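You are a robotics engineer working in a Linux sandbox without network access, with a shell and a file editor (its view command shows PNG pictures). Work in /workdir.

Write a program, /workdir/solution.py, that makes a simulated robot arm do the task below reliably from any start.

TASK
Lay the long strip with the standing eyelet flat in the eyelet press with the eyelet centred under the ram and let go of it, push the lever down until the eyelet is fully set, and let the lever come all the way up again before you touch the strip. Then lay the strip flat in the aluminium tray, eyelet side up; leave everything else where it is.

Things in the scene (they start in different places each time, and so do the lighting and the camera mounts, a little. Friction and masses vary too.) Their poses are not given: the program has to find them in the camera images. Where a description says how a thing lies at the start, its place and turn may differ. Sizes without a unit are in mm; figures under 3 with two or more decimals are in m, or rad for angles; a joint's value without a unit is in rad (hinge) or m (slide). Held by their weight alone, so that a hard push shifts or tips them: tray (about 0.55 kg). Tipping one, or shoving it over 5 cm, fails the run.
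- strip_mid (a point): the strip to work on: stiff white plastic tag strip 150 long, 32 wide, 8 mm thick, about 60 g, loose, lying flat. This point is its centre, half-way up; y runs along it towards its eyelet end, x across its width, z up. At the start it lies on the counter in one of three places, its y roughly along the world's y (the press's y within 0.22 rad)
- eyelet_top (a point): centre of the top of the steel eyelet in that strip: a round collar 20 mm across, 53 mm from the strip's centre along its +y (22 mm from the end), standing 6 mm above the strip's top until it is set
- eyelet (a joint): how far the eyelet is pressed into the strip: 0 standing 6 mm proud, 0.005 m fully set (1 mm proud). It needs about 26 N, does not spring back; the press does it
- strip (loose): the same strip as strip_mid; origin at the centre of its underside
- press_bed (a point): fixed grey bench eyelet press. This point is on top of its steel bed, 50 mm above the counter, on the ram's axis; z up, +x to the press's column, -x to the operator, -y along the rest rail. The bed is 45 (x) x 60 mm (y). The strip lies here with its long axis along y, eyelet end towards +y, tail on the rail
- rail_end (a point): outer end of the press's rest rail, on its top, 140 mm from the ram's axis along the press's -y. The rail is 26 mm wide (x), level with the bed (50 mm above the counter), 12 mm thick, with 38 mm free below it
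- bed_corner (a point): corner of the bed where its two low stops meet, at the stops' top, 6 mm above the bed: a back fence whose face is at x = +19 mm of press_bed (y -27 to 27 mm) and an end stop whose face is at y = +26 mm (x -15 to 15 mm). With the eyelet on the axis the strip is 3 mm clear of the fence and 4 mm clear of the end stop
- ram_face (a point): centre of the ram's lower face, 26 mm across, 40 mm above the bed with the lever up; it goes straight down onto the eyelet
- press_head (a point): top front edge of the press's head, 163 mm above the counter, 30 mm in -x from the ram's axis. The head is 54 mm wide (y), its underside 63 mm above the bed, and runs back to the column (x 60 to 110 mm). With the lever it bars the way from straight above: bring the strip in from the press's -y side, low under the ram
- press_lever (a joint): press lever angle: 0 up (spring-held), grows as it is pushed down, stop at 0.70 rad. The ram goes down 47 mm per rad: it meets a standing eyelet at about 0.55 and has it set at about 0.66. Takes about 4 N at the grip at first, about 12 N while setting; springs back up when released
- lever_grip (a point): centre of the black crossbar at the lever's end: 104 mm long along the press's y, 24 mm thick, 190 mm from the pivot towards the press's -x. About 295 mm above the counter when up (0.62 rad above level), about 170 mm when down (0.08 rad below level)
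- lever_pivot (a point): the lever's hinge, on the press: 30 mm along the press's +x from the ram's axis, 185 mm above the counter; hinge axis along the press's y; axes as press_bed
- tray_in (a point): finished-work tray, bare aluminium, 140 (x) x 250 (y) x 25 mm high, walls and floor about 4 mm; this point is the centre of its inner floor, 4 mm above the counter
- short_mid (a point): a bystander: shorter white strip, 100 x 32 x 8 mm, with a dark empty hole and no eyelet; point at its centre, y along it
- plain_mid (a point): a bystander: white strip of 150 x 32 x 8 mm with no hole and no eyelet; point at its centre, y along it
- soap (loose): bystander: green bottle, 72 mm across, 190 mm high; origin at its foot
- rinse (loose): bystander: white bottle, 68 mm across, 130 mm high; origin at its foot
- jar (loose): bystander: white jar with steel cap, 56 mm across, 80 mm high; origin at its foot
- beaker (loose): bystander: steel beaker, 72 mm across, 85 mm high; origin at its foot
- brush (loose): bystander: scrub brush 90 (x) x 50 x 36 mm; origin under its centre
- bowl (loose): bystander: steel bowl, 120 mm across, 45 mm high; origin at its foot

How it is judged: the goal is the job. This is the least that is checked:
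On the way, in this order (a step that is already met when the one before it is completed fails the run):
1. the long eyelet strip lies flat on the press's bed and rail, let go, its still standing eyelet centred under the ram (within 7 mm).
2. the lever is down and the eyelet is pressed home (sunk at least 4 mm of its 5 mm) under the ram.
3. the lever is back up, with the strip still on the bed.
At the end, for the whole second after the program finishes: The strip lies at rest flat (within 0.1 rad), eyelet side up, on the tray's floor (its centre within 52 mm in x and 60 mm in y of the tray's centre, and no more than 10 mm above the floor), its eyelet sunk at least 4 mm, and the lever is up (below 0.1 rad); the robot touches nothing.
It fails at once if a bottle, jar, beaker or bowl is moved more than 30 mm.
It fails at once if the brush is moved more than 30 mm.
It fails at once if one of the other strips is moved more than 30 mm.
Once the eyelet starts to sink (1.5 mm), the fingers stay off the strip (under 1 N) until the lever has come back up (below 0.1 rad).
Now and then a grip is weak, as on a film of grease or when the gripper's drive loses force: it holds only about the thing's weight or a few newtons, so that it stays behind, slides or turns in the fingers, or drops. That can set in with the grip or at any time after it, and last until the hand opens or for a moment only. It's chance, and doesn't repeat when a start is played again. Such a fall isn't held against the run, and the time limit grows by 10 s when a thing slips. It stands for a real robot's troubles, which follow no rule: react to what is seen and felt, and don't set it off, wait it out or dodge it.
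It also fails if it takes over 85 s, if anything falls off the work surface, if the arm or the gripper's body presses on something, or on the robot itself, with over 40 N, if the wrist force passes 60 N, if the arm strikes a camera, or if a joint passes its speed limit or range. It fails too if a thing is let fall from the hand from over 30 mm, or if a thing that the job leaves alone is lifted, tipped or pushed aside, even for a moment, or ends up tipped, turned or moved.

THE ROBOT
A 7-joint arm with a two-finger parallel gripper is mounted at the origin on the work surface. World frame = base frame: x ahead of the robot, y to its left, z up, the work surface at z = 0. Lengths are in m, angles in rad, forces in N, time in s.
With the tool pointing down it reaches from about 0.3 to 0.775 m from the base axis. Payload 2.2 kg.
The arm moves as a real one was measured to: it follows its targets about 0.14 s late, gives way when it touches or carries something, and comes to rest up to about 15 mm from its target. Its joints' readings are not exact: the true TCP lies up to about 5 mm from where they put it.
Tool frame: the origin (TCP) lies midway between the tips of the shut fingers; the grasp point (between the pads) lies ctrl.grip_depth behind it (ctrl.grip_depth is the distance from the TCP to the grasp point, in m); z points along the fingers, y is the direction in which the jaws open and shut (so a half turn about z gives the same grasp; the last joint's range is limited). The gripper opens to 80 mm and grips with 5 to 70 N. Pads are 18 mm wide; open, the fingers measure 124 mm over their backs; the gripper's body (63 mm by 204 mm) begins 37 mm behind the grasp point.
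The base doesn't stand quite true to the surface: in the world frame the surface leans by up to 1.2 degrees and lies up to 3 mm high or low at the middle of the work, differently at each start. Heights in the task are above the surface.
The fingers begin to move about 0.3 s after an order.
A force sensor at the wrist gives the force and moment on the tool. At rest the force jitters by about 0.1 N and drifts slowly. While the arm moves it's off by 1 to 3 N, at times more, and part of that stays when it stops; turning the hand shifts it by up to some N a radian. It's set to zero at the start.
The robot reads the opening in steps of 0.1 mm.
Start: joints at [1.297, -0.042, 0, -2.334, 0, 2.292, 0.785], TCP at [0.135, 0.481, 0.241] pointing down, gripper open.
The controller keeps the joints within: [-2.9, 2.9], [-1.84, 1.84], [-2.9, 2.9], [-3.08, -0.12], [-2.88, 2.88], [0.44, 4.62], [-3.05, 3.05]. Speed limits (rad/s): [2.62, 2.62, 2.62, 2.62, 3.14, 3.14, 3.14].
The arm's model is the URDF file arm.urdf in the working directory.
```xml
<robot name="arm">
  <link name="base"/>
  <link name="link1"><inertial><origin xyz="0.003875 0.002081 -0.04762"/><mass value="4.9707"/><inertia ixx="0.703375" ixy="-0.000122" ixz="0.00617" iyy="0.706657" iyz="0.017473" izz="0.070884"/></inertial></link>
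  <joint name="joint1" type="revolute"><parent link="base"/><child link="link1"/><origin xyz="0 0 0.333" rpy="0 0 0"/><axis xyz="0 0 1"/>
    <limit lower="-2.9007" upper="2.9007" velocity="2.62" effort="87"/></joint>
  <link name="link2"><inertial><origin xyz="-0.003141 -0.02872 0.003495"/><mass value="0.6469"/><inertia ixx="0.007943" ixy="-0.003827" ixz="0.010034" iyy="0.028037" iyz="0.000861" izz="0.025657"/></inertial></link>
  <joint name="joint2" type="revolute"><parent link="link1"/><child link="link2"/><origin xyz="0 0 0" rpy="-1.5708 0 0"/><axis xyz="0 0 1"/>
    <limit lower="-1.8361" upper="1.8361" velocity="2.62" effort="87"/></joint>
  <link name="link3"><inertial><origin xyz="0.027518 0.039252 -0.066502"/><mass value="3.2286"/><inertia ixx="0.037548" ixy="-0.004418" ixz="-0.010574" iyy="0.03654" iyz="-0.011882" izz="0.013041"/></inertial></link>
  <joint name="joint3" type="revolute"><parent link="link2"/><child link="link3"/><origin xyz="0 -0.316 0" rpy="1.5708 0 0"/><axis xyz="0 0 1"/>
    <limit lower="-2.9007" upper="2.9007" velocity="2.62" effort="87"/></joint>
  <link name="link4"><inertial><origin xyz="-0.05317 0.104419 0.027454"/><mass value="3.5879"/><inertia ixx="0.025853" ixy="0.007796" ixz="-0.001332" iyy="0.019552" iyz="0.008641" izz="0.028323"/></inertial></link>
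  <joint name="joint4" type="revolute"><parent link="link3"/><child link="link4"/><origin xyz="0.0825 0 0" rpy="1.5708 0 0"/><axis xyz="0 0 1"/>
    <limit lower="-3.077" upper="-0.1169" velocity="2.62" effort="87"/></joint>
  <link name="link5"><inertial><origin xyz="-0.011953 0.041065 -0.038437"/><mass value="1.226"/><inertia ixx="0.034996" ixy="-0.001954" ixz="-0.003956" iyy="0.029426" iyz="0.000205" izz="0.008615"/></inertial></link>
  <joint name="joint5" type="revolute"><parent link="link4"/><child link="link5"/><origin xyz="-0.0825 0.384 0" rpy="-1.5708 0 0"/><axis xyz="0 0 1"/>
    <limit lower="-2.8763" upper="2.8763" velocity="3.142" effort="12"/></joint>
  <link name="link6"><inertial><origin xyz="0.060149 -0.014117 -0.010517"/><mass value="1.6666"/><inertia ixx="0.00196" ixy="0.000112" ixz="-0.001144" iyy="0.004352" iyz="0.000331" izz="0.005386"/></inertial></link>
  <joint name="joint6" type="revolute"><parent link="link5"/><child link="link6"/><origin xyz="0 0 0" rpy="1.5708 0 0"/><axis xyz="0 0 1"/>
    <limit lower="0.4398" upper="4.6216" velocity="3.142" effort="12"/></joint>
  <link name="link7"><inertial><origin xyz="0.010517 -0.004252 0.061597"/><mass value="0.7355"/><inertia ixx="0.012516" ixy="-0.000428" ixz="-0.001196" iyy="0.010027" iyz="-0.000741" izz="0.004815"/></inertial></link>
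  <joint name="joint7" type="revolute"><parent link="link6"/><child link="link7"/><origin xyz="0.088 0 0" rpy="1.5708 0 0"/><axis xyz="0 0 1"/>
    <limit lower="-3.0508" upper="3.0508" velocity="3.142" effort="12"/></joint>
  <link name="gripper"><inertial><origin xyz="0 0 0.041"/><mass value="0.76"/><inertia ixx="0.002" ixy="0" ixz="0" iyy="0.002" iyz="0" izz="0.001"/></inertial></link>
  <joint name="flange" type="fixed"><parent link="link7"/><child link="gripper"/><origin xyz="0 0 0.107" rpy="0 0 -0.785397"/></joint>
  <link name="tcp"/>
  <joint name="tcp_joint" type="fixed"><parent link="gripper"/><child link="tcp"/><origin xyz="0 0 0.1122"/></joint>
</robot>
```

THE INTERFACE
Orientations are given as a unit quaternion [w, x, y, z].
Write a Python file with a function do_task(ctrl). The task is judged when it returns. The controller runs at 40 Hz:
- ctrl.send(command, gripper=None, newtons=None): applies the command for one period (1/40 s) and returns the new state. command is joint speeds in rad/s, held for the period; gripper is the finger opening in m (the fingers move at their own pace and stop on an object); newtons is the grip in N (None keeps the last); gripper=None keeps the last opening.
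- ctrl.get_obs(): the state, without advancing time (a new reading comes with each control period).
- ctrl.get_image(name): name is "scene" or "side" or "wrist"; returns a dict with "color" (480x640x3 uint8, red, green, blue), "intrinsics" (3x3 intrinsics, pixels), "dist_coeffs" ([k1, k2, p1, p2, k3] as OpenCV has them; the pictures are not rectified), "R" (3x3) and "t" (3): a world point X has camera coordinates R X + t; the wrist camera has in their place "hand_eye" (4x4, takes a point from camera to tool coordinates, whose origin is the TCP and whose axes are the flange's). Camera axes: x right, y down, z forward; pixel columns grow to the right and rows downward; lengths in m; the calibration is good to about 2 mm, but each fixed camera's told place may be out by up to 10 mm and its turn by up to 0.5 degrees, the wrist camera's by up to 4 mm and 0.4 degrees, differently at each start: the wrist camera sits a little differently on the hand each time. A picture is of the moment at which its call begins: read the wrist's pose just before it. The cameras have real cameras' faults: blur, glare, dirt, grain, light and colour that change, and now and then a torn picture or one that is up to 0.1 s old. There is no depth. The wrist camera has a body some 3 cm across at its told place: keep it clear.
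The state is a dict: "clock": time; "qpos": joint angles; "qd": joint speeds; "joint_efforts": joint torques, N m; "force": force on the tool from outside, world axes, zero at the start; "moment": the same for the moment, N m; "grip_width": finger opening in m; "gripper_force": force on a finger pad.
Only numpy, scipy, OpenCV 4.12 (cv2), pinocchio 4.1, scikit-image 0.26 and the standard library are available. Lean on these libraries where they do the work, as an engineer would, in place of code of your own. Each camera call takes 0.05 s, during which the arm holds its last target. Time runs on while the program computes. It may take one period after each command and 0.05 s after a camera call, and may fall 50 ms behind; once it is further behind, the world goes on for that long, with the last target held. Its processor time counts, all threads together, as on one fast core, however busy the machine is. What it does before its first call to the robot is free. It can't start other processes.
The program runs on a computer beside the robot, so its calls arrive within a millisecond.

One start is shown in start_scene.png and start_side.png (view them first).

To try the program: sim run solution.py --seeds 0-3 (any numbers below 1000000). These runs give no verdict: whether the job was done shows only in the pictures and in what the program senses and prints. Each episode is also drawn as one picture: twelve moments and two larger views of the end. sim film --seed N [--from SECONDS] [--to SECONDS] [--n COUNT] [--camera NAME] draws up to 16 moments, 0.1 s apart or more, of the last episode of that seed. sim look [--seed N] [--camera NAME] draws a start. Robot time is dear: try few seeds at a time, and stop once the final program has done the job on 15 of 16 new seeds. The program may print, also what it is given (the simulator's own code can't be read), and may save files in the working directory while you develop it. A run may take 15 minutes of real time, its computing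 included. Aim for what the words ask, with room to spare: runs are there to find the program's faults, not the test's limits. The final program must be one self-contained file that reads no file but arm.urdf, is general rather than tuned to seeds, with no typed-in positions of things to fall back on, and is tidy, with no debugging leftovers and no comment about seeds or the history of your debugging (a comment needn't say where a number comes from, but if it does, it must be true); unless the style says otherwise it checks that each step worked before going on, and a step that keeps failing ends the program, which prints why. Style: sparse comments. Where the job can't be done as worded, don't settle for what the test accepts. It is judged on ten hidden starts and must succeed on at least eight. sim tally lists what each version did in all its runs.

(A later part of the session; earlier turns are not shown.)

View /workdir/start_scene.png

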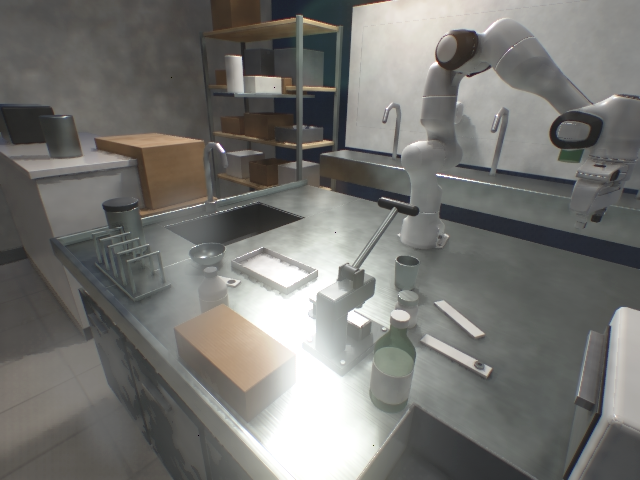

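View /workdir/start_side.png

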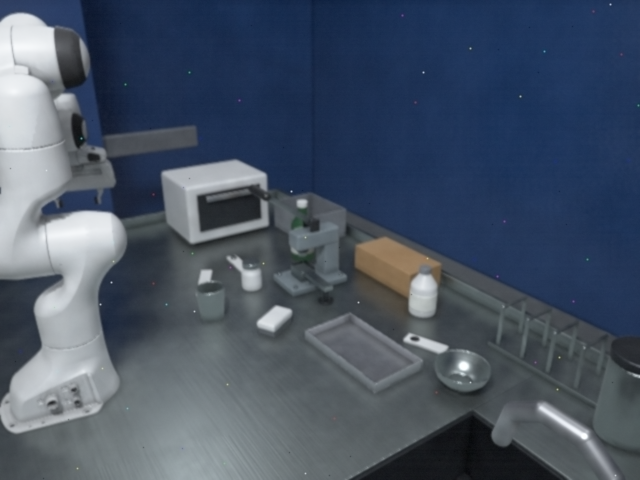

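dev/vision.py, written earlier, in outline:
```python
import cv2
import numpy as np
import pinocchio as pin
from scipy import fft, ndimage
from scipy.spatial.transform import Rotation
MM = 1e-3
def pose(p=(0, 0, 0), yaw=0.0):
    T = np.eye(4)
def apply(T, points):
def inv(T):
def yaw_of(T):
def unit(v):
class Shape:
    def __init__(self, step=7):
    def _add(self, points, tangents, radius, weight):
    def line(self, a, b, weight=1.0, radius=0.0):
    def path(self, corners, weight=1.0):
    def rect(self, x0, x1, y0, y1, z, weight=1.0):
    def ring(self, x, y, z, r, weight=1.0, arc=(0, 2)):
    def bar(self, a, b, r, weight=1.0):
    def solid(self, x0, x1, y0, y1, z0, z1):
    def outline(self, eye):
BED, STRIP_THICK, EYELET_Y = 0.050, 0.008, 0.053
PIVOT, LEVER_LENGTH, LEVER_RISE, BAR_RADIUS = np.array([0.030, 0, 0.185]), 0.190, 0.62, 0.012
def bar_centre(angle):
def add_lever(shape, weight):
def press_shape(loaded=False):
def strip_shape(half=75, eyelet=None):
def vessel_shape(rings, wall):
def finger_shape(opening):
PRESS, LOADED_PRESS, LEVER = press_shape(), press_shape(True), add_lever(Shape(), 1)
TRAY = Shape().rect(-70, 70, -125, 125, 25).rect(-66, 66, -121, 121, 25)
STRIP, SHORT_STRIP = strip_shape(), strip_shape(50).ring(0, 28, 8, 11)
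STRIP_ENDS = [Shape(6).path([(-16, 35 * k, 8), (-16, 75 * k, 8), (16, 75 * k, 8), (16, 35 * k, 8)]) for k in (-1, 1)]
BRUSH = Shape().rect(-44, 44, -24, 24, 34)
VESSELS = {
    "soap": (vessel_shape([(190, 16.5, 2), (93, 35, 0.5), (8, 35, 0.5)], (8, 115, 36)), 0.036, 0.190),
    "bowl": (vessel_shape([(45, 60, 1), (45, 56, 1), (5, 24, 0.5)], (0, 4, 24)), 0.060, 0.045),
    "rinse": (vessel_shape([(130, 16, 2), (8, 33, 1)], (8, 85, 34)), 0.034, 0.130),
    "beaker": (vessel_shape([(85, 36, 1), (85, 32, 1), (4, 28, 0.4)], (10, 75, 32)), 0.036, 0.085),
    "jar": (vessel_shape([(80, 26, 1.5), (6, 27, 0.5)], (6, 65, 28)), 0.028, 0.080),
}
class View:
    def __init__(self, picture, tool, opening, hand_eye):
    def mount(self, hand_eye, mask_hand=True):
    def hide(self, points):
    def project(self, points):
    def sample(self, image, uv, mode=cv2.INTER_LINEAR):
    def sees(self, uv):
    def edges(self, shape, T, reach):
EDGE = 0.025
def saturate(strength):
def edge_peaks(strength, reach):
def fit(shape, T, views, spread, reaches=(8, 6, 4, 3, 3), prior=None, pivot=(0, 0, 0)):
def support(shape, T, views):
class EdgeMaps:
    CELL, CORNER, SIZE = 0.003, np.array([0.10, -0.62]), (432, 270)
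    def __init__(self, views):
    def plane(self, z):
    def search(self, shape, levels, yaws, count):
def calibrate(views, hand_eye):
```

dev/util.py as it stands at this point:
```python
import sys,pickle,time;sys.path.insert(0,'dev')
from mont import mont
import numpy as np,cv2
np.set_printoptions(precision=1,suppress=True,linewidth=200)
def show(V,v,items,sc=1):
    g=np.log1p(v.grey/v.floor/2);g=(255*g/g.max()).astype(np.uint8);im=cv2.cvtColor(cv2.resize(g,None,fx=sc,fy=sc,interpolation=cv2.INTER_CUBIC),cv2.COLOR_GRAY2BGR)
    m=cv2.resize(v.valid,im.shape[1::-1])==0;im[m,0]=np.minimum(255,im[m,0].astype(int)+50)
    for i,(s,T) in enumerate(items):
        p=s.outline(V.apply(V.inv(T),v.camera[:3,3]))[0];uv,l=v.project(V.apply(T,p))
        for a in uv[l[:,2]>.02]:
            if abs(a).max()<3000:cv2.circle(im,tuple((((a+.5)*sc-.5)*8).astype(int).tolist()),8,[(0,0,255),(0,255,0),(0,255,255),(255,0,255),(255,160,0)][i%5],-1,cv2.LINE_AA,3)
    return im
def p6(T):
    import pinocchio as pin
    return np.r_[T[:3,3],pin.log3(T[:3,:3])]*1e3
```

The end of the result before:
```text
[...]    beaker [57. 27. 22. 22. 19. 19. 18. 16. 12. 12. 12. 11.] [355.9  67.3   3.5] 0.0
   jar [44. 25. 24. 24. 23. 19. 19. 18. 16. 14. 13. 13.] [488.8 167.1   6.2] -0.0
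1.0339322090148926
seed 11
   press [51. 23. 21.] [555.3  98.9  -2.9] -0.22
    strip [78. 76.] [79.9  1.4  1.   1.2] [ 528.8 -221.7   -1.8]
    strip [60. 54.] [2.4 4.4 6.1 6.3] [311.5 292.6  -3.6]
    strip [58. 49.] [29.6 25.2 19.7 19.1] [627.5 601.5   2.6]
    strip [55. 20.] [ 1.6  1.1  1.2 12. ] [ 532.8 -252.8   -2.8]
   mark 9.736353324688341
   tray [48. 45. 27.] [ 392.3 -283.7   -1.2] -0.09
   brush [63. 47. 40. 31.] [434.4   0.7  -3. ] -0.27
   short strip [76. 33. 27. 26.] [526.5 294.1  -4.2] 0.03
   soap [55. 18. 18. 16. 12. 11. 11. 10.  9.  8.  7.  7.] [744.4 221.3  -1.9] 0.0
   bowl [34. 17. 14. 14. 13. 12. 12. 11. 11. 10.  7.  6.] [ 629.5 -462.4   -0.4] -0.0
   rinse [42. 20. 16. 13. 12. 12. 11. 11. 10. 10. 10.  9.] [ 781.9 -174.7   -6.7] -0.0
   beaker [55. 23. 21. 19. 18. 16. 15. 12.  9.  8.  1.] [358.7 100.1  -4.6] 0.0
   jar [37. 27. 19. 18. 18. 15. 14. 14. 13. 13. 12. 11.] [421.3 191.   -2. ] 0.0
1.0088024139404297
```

```bash
cd /workdir; cat > dev/plan.py <<'E'
from vision import *

Q_LOW = np.array([-2.9, -1.84, -2.9, -3.08, -2.88, 0.44, -3.05]) + 0.12
Q_HIGH = np.array([2.9, 1.84, 2.9, -0.12, 2.88, 4.62, 3.05]) - 0.12
DOWN = np.array([[0, 1, 0, 0], [1, 0, 0, 0], [0, 0, -1, 0], [0, 0, 0, 1.0]])


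def hand(p, lean, flip=False):
    """Tool pose with the jaws along x and the wrist leaning to -y; the camera is on the +y side unless flipped."""
    T = pose(p) @ DOWN
    T[:3, :3] = T[:3, :3] @ pin.exp3(np.array([0, lean, 0.0]))
    return T @ pose(yaw=np.pi) if flip else T


class Kinematics:
    # joint: balls (x, y, z, radius) that cover the link behind it
    LINKS = {
        4: [(0, 0, 0, 85), (-82, 60, 0, 70)],
        5: [(0, 0, -260, 62), (0, 8, -210, 62), (0, 35, -160, 55), (0, 68, -115, 48), (0, 82, -60, 48), (0, 80, 0, 58)],
        6: [(0, 0, 0, 58), (45, 8, 5, 58), (88, 35, 0, 55), (88, -15, 0, 52)],
        7: [(0, 0, 80, 50), (42, 42, 82, 36)],
    }

    def __init__(self):
        self.model = pin.buildModelFromUrdf("arm.urdf")
        self.data = self.model.createData()
        self.tcp = self.model.getFrameId("tcp")
        self.links = {joint: np.array(balls) * MM for joint, balls in self.LINKS.items()}

    def fk(self, q):
        pin.framesForwardKinematics(self.model, self.data, q)
        return self.data.oMf[self.tcp].homogeneous

    def ik(self, goal, q, swivel):
        """Joint 3 is held at swivel. None if the goal is out of reach."""
        q, free = q.copy(), [0, 1, 3, 4, 5, 6]
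        q[2] = swivel
        for _ in range(40):
            T = self.fk(q)
            error = np.concatenate([goal[:3, 3] - T[:3, 3], pin.log3(goal[:3, :3] @ T[:3, :3].T)])
            if np.abs(error).max() < 2e-6:
                return q if np.all((q > Q_LOW) & (q < Q_HIGH)) else None
            J = pin.computeFrameJacobian(self.model, self.data, q, self.tcp, pin.LOCAL_WORLD_ALIGNED)[:, free]
            step = J.T @ np.linalg.solve(J @ J.T + 1e-6 * np.eye(6), error)
            q[free] += step / max(1, 2 * np.abs(step).max())
        return None

    def solve(self, goal, swivel):
        bearing, heading = np.arctan2(goal[1, 3], goal[0, 3]), np.arctan2(goal[1, 0], goal[0, 0])
        q = np.array([bearing - 0.8 * swivel, 0.3, swivel, -2.1, 0, 2.4, bearing - heading + np.pi / 4])
        q[6] = (q[6] + np.pi) % (2 * np.pi) - np.pi
        return self.ik(goal, q, swivel)

    def balls(self, q, tool_balls):
        T = self.fk(q)
        parts = [(self.data.oMi[joint].homogeneous, balls) for joint, balls in self.links.items()] + [(T, tool_balls)]
        return np.vstack([np.c_[apply(frame, balls[:, :3]), balls[:, 3]] for frame, balls in parts])


def hand_balls(opening):
    body = [(x, y, z, 12) for x in (-19.5, 19.5) for y in np.linspace(-92, 92, 11) for z in (-58, -79, -100)]
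    camera = [(66, 11, -92, 22), (45, 11, -100, 18)]
    fingers = [(0, side * (opening / MM / 2 + y), z, r) for side in (-1, 1) for y, z, r in ((8, -10, 9), (13, -25, 11), (15, -40, 12))]
    return np.array(body + camera + fingers) * MM


class Obstacles:
    def __init__(self, found):
        press = found["press"]
        self.boxes = [(press, b) for b in ((-65, 115, -62, 62, 0, 27), (-30, 110, -27, 27, 113, 163), (60, 110, -27, 27, 0, 113),
                                           (14, 44, -26, 26, 163, 200), (-13, 13, -13, 13, 90, 113), (-23, 26, -30, 32, 0, 56))]
        self.boxes += [(found["brush"], (-45, 45, -25, 25, 0, 36))]
        self.boxes += [(found["tray"], b) for b in ((-70, -66, -125, 125, 0, 25), (66, 70, -125, 125, 0, 25),
                                                    (-70, 70, -125, -121, 0, 25), (-70, 70, 121, 125, 0, 25))]
        self.posts = [(found[name], radius, height) for name, (_, radius, height) in VESSELS.items()]
        bar = bar_centre(0)
        self.bars = [(*apply(press, [bar - [0, 0.04, 0], bar + [0, 0.04, 0]]), BAR_RADIUS), (*apply(press, [PIVOT, bar]), 0.008)]

    def gaps(self, balls):
        p, out = balls[:, :3], []
        for T, b in self.boxes:
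            b = np.array(b).reshape(3, 2) * MM
            d = np.abs((p - T[:3, 3]) @ T[:3, :3] - b.mean(1)) - (b[:, 1] - b[:, 0]) / 2
            out.append(np.linalg.norm(np.maximum(d, 0), axis=1) + np.minimum(d.max(1), 0))
        for T, r, h in self.posts:
            d = np.c_[np.linalg.norm(p[:, :2] - T[:2, 3], axis=1) - r, p[:, 2] - T[2, 3] - h]
            out.append(np.linalg.norm(np.maximum(d, 0), axis=1) + np.minimum(d.max(1), 0))
        for a, b, r in self.bars:
            t = np.clip((p - a) @ (b - a) / ((b - a) @ (b - a)), 0, 1)
            out.append(np.linalg.norm(p - a - t[:, None] * (b - a), axis=1) - r)
        return np.array(out) - balls[:, 3]
E
cat > dev/t4.py <<'E'
from util import *
from plan import *
F=pickle.load(open('dev/data/found.pkl','rb'));K=Kinematics();hb=hand_balls(.048)
F[4]['jar']=pose((.475,.165,0));F[6]['brush']=pose((.45,-.05,0))
for k,f in F.items():
    if f['bowl'][1,3]>0:f['bowl']=pose((.66,-.45,0))
    O=Obstacles(f);P=f['press']@pose((0,-.053,.05));print('seed',k,p6(f['strip'])[[0,1,5]],p6(f['press'])[[0,1,5]])
    offs=(0,.015,.03,.045,.06)
    for flip in (0,1):
        rows=[]
        for lean in (-.3,-.15,0,.15,.3,.45):
            row=[]
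            for off in offs:
                G=hand((0,-off,.001+.009*abs(np.sin(lean))),lean,flip);c=[]
                for S in (f['strip'],P):
                    qs=[K.solve(S@G,sw) for sw in (-.8,-.4,0,.4,.8)]
                    g=[O.gaps(K.balls(q,hb)[:(-6 if S is P else None)]).min() for q in qs if q is not None];c.append(max(g) if g else -.099)
                row.append('%3d/%3d'%(min(99,c[0]*1e3),c[1]*1e3) if min(c)>.005 else '   .   ')
            rows.append(' '.join(row))
        if flip: 
            for l,a,b in zip((-.3,-.15,0,.15,.3,.45),r0,rows):print('%5.2f'%l,a,' || ',b)
        r0=rows
E
python3 dev/t4.py
```

```text
seed 0 [ 569.4 -198.  -499.8] [ 606.2  129.5 -218.7]
-0.30    .       .       .       .       .     ||     .       .       .       .       .   
-0.15    .       .       .       .       .     ||     .       .       .       .       .   
 0.00    .       .       .       .       .     ||     .       .       .       .       .   
 0.15    .       .       .       .     27/ 12  ||     .       .       .       .       .   
 0.30    .       .       .     27/ 10  22/ 11  ||     .       .     34/ 10  27/ 10  22/ 11
 0.45    .       .     28/  5  22/  5  16/ 10  ||   42/  5  35/  5  28/  5  22/  5  16/ 10
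seed 1 [518.6 349.3  58.6] [550.  123.9 186.3]
-0.30    .       .       .       .       .     ||     .       .       .       .       .   
-0.15    .       .       .       .       .     ||     .       .       .       .       .   
 0.00    .       .       .       .       .     ||     .       .       .       .       .   
 0.15    .       .       .       .       .     ||     .       .       .       .       .   
 0.30    .       .       .       .       .     ||     .       .       .       .       .   
 0.45    .       .       .       .       .     ||   13/ 16    .       .       .       .   
seed 2 [630.2 281.1 -79.4] [ 630.7   88.3 -189.6]
-0.30    .       .       .       .       .     ||     .       .       .       .       .   
-0.15    .       .       .       .       .     ||     .       .       .       .       .   
 0.00    .       .       .       .       .     ||     .       .       .       .       .   
 0.15    .       .       .       .       .     ||     .       .       .       .       .   
 0.30    .       .       .       .       .     ||     .       .       .       .       .   
 0.45    .       .       .       .       .     ||     .       .       .       .       .   
seed 3 [ 461.   189.2 -393.8] [659.4  78.6  18.9]
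-0.30    .       .       .       .       .     ||     .       .       .       .       .   
-0.15    .       .       .       .       .     ||     .       .       .       .       .   
 0.00    .       .       .       .       .     ||     .       .       .       .       .   
 0.15    .       .       .       .       .     ||     .       .       .       .       .   
 0.30    .       .       .       .       .     ||     .       .      9/  8    .       .   
 0.45    .       .       .       .       .     ||   16/ 13   8/ 22    .       .       .   
seed 4 [ 557.8  388.7 -112.6] [ 604.1   10.8 -184.2]
-0.30    .       .       .       .       .     ||     .       .       .       .       .   
-0.15    .       .       .       .       .     ||     .       .       .       .       .   
 0.00    .       .       .       .       .     ||     .       .       .       .       .   
 0.15    .       .       .       .       .     ||     .       .       .       .       .   
 0.30    .       .       .     20/ 13  15/ 28  ||     .       .     28/  9  20/ 18  15/ 29
 0.45    .       .     21/ 14  15/ 29  13/ 44  ||   39/ 13  29/ 24  21/ 35  15/ 43  13/ 50
seed 5 [529.  264.9 -57.3] [641.8  14.2 -99.2]
-0.30    .       .       .       .       .     ||     .       .       .       .       .   
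-0.15    .       .       .       .       .     ||     .       .       .       .       .   
 0.00    .       .       .       .       .     ||     .       .       .       .       .   
 0.15    .       .       .       .       .     ||     .       .       .       .       .   
 0.30    .       .       .     16/ 13    .     ||     .       .       .       .       .   
 0.45    .       .     15/ 14    .       .     ||     .       .       .       .       .   
seed 6 [651.5 233.6 -63. ] [605.9  10.  -61.9]
-0.30    .       .       .       .       .     ||     .       .       .       .       .   
-0.15    .       .       .       .       .     ||     .       .       .       .       .   
 0.00    .       .       .       .       .     ||     .       .       .       .       .   
 0.15    .       .       .       .       .     ||     .       .       .       .       .   
 0.30    .       .       .     38/ 13  26/ 24  ||     .       .     31/ 10  32/ 20  25/ 24
 0.45    .       .     14/ 14    .       .     ||   10/ 14  25/ 23  14/ 34    .       .   
seed 7 [382.5 224.7  32.4] [ 651.4    8.9 -126.6]
-0.30    .       .       .       .       .     ||     .       .       .       .       .   
-0.15    .       .       .       .       .     ||     .       .       .       .       .   
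 0.00    .       .       .       .       .     ||     .       .       .       .       .   
 0.15    .       .       .       .       .     ||     .       .       .       .       .   
 0.30    .       .       .       .       .     ||     .       .       .       .       .   
 0.45    .       .       .       .       .     ||     .       .       .       .       .   
seed 8 [ 471.2  211.1 -299.8] [580.5  70.7 115.3]
-0.30    .       .       .       .       .     ||     .       .       .       .       .   
-0.15    .       .       .       .       .     ||     .       .       .       .       .   
 0.00    .       .       .       .       .     ||     .       .       .       .       .   
 0.15    .       .       .       .       .     ||     .       .       .       .       .   
 0.30    .       .       .       .       .     ||     .       .       .       .       .   
 0.45    .       .       .       .       .     ||     .       .       .       .       .   
seed 9 [ 555.9 -231.2 -360. ] [658.4  42.3 115.4]
-0.30    .       .       .       .       .     ||     .       .       .       .       .   
-0.15    .       .       .       .       .     ||     .       .       .       .       .   
 0.00    .       .       .       .       .     ||     .       .       .       .       .   
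 0.15    .       .       .       .       .     ||     .       .       .       .       .   
 0.30    .       .       .     16/ 13   9/ 17  ||     .       .     18/ 10  16/ 19   9/ 17
 0.45    .       .     13/ 14  14/ 16    .     ||   13/ 13  14/ 23  13/ 30  14/ 16    .   
seed 10 [502.3 370.4 112.4] [ 623.5   73.7 -159.4]
-0.30    .       .       .       .       .     ||     .       .       .       .       .   
-0.15    .       .       .       .       .     ||     .       .       .       .       .   
 0.00    .       .       .       .       .     ||     .       .       .       .       .   
 0.15    .       .       .       .     63/  5  ||     .       .       .       .     16/  5
 0.30    .       .       .     57/ 13  45/ 22  ||     .       .     34/  5  19/ 14   6/ 22
 0.45    .       .     48/ 14  35/ 29  24/ 38  ||   54/ 13  39/ 23  25/ 30  11/ 36    .   
seed 11 [ 528.8 -221.7  127. ] [ 555.3   98.9 -221.8]
-0.30    .       .       .       .       .     ||     .       .       .       .       .   
-0.15    .       .       .       .       .     ||     .       .       .       .       .   
 0.00    .       .       .       .       .     ||     .       .       .       .       .   
 0.15    .       .       .       .     19/ 12  ||     .       .       .       .       .   
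 0.30    .       .       .     15/ 13  15/ 27  ||     .       .     16/  7  15/ 16  15/ 27
 0.45    .       .     11/ 14  10/ 29  10/ 44  ||   10/ 13  11/ 23  11/ 35  10/ 47  10/ 50
```

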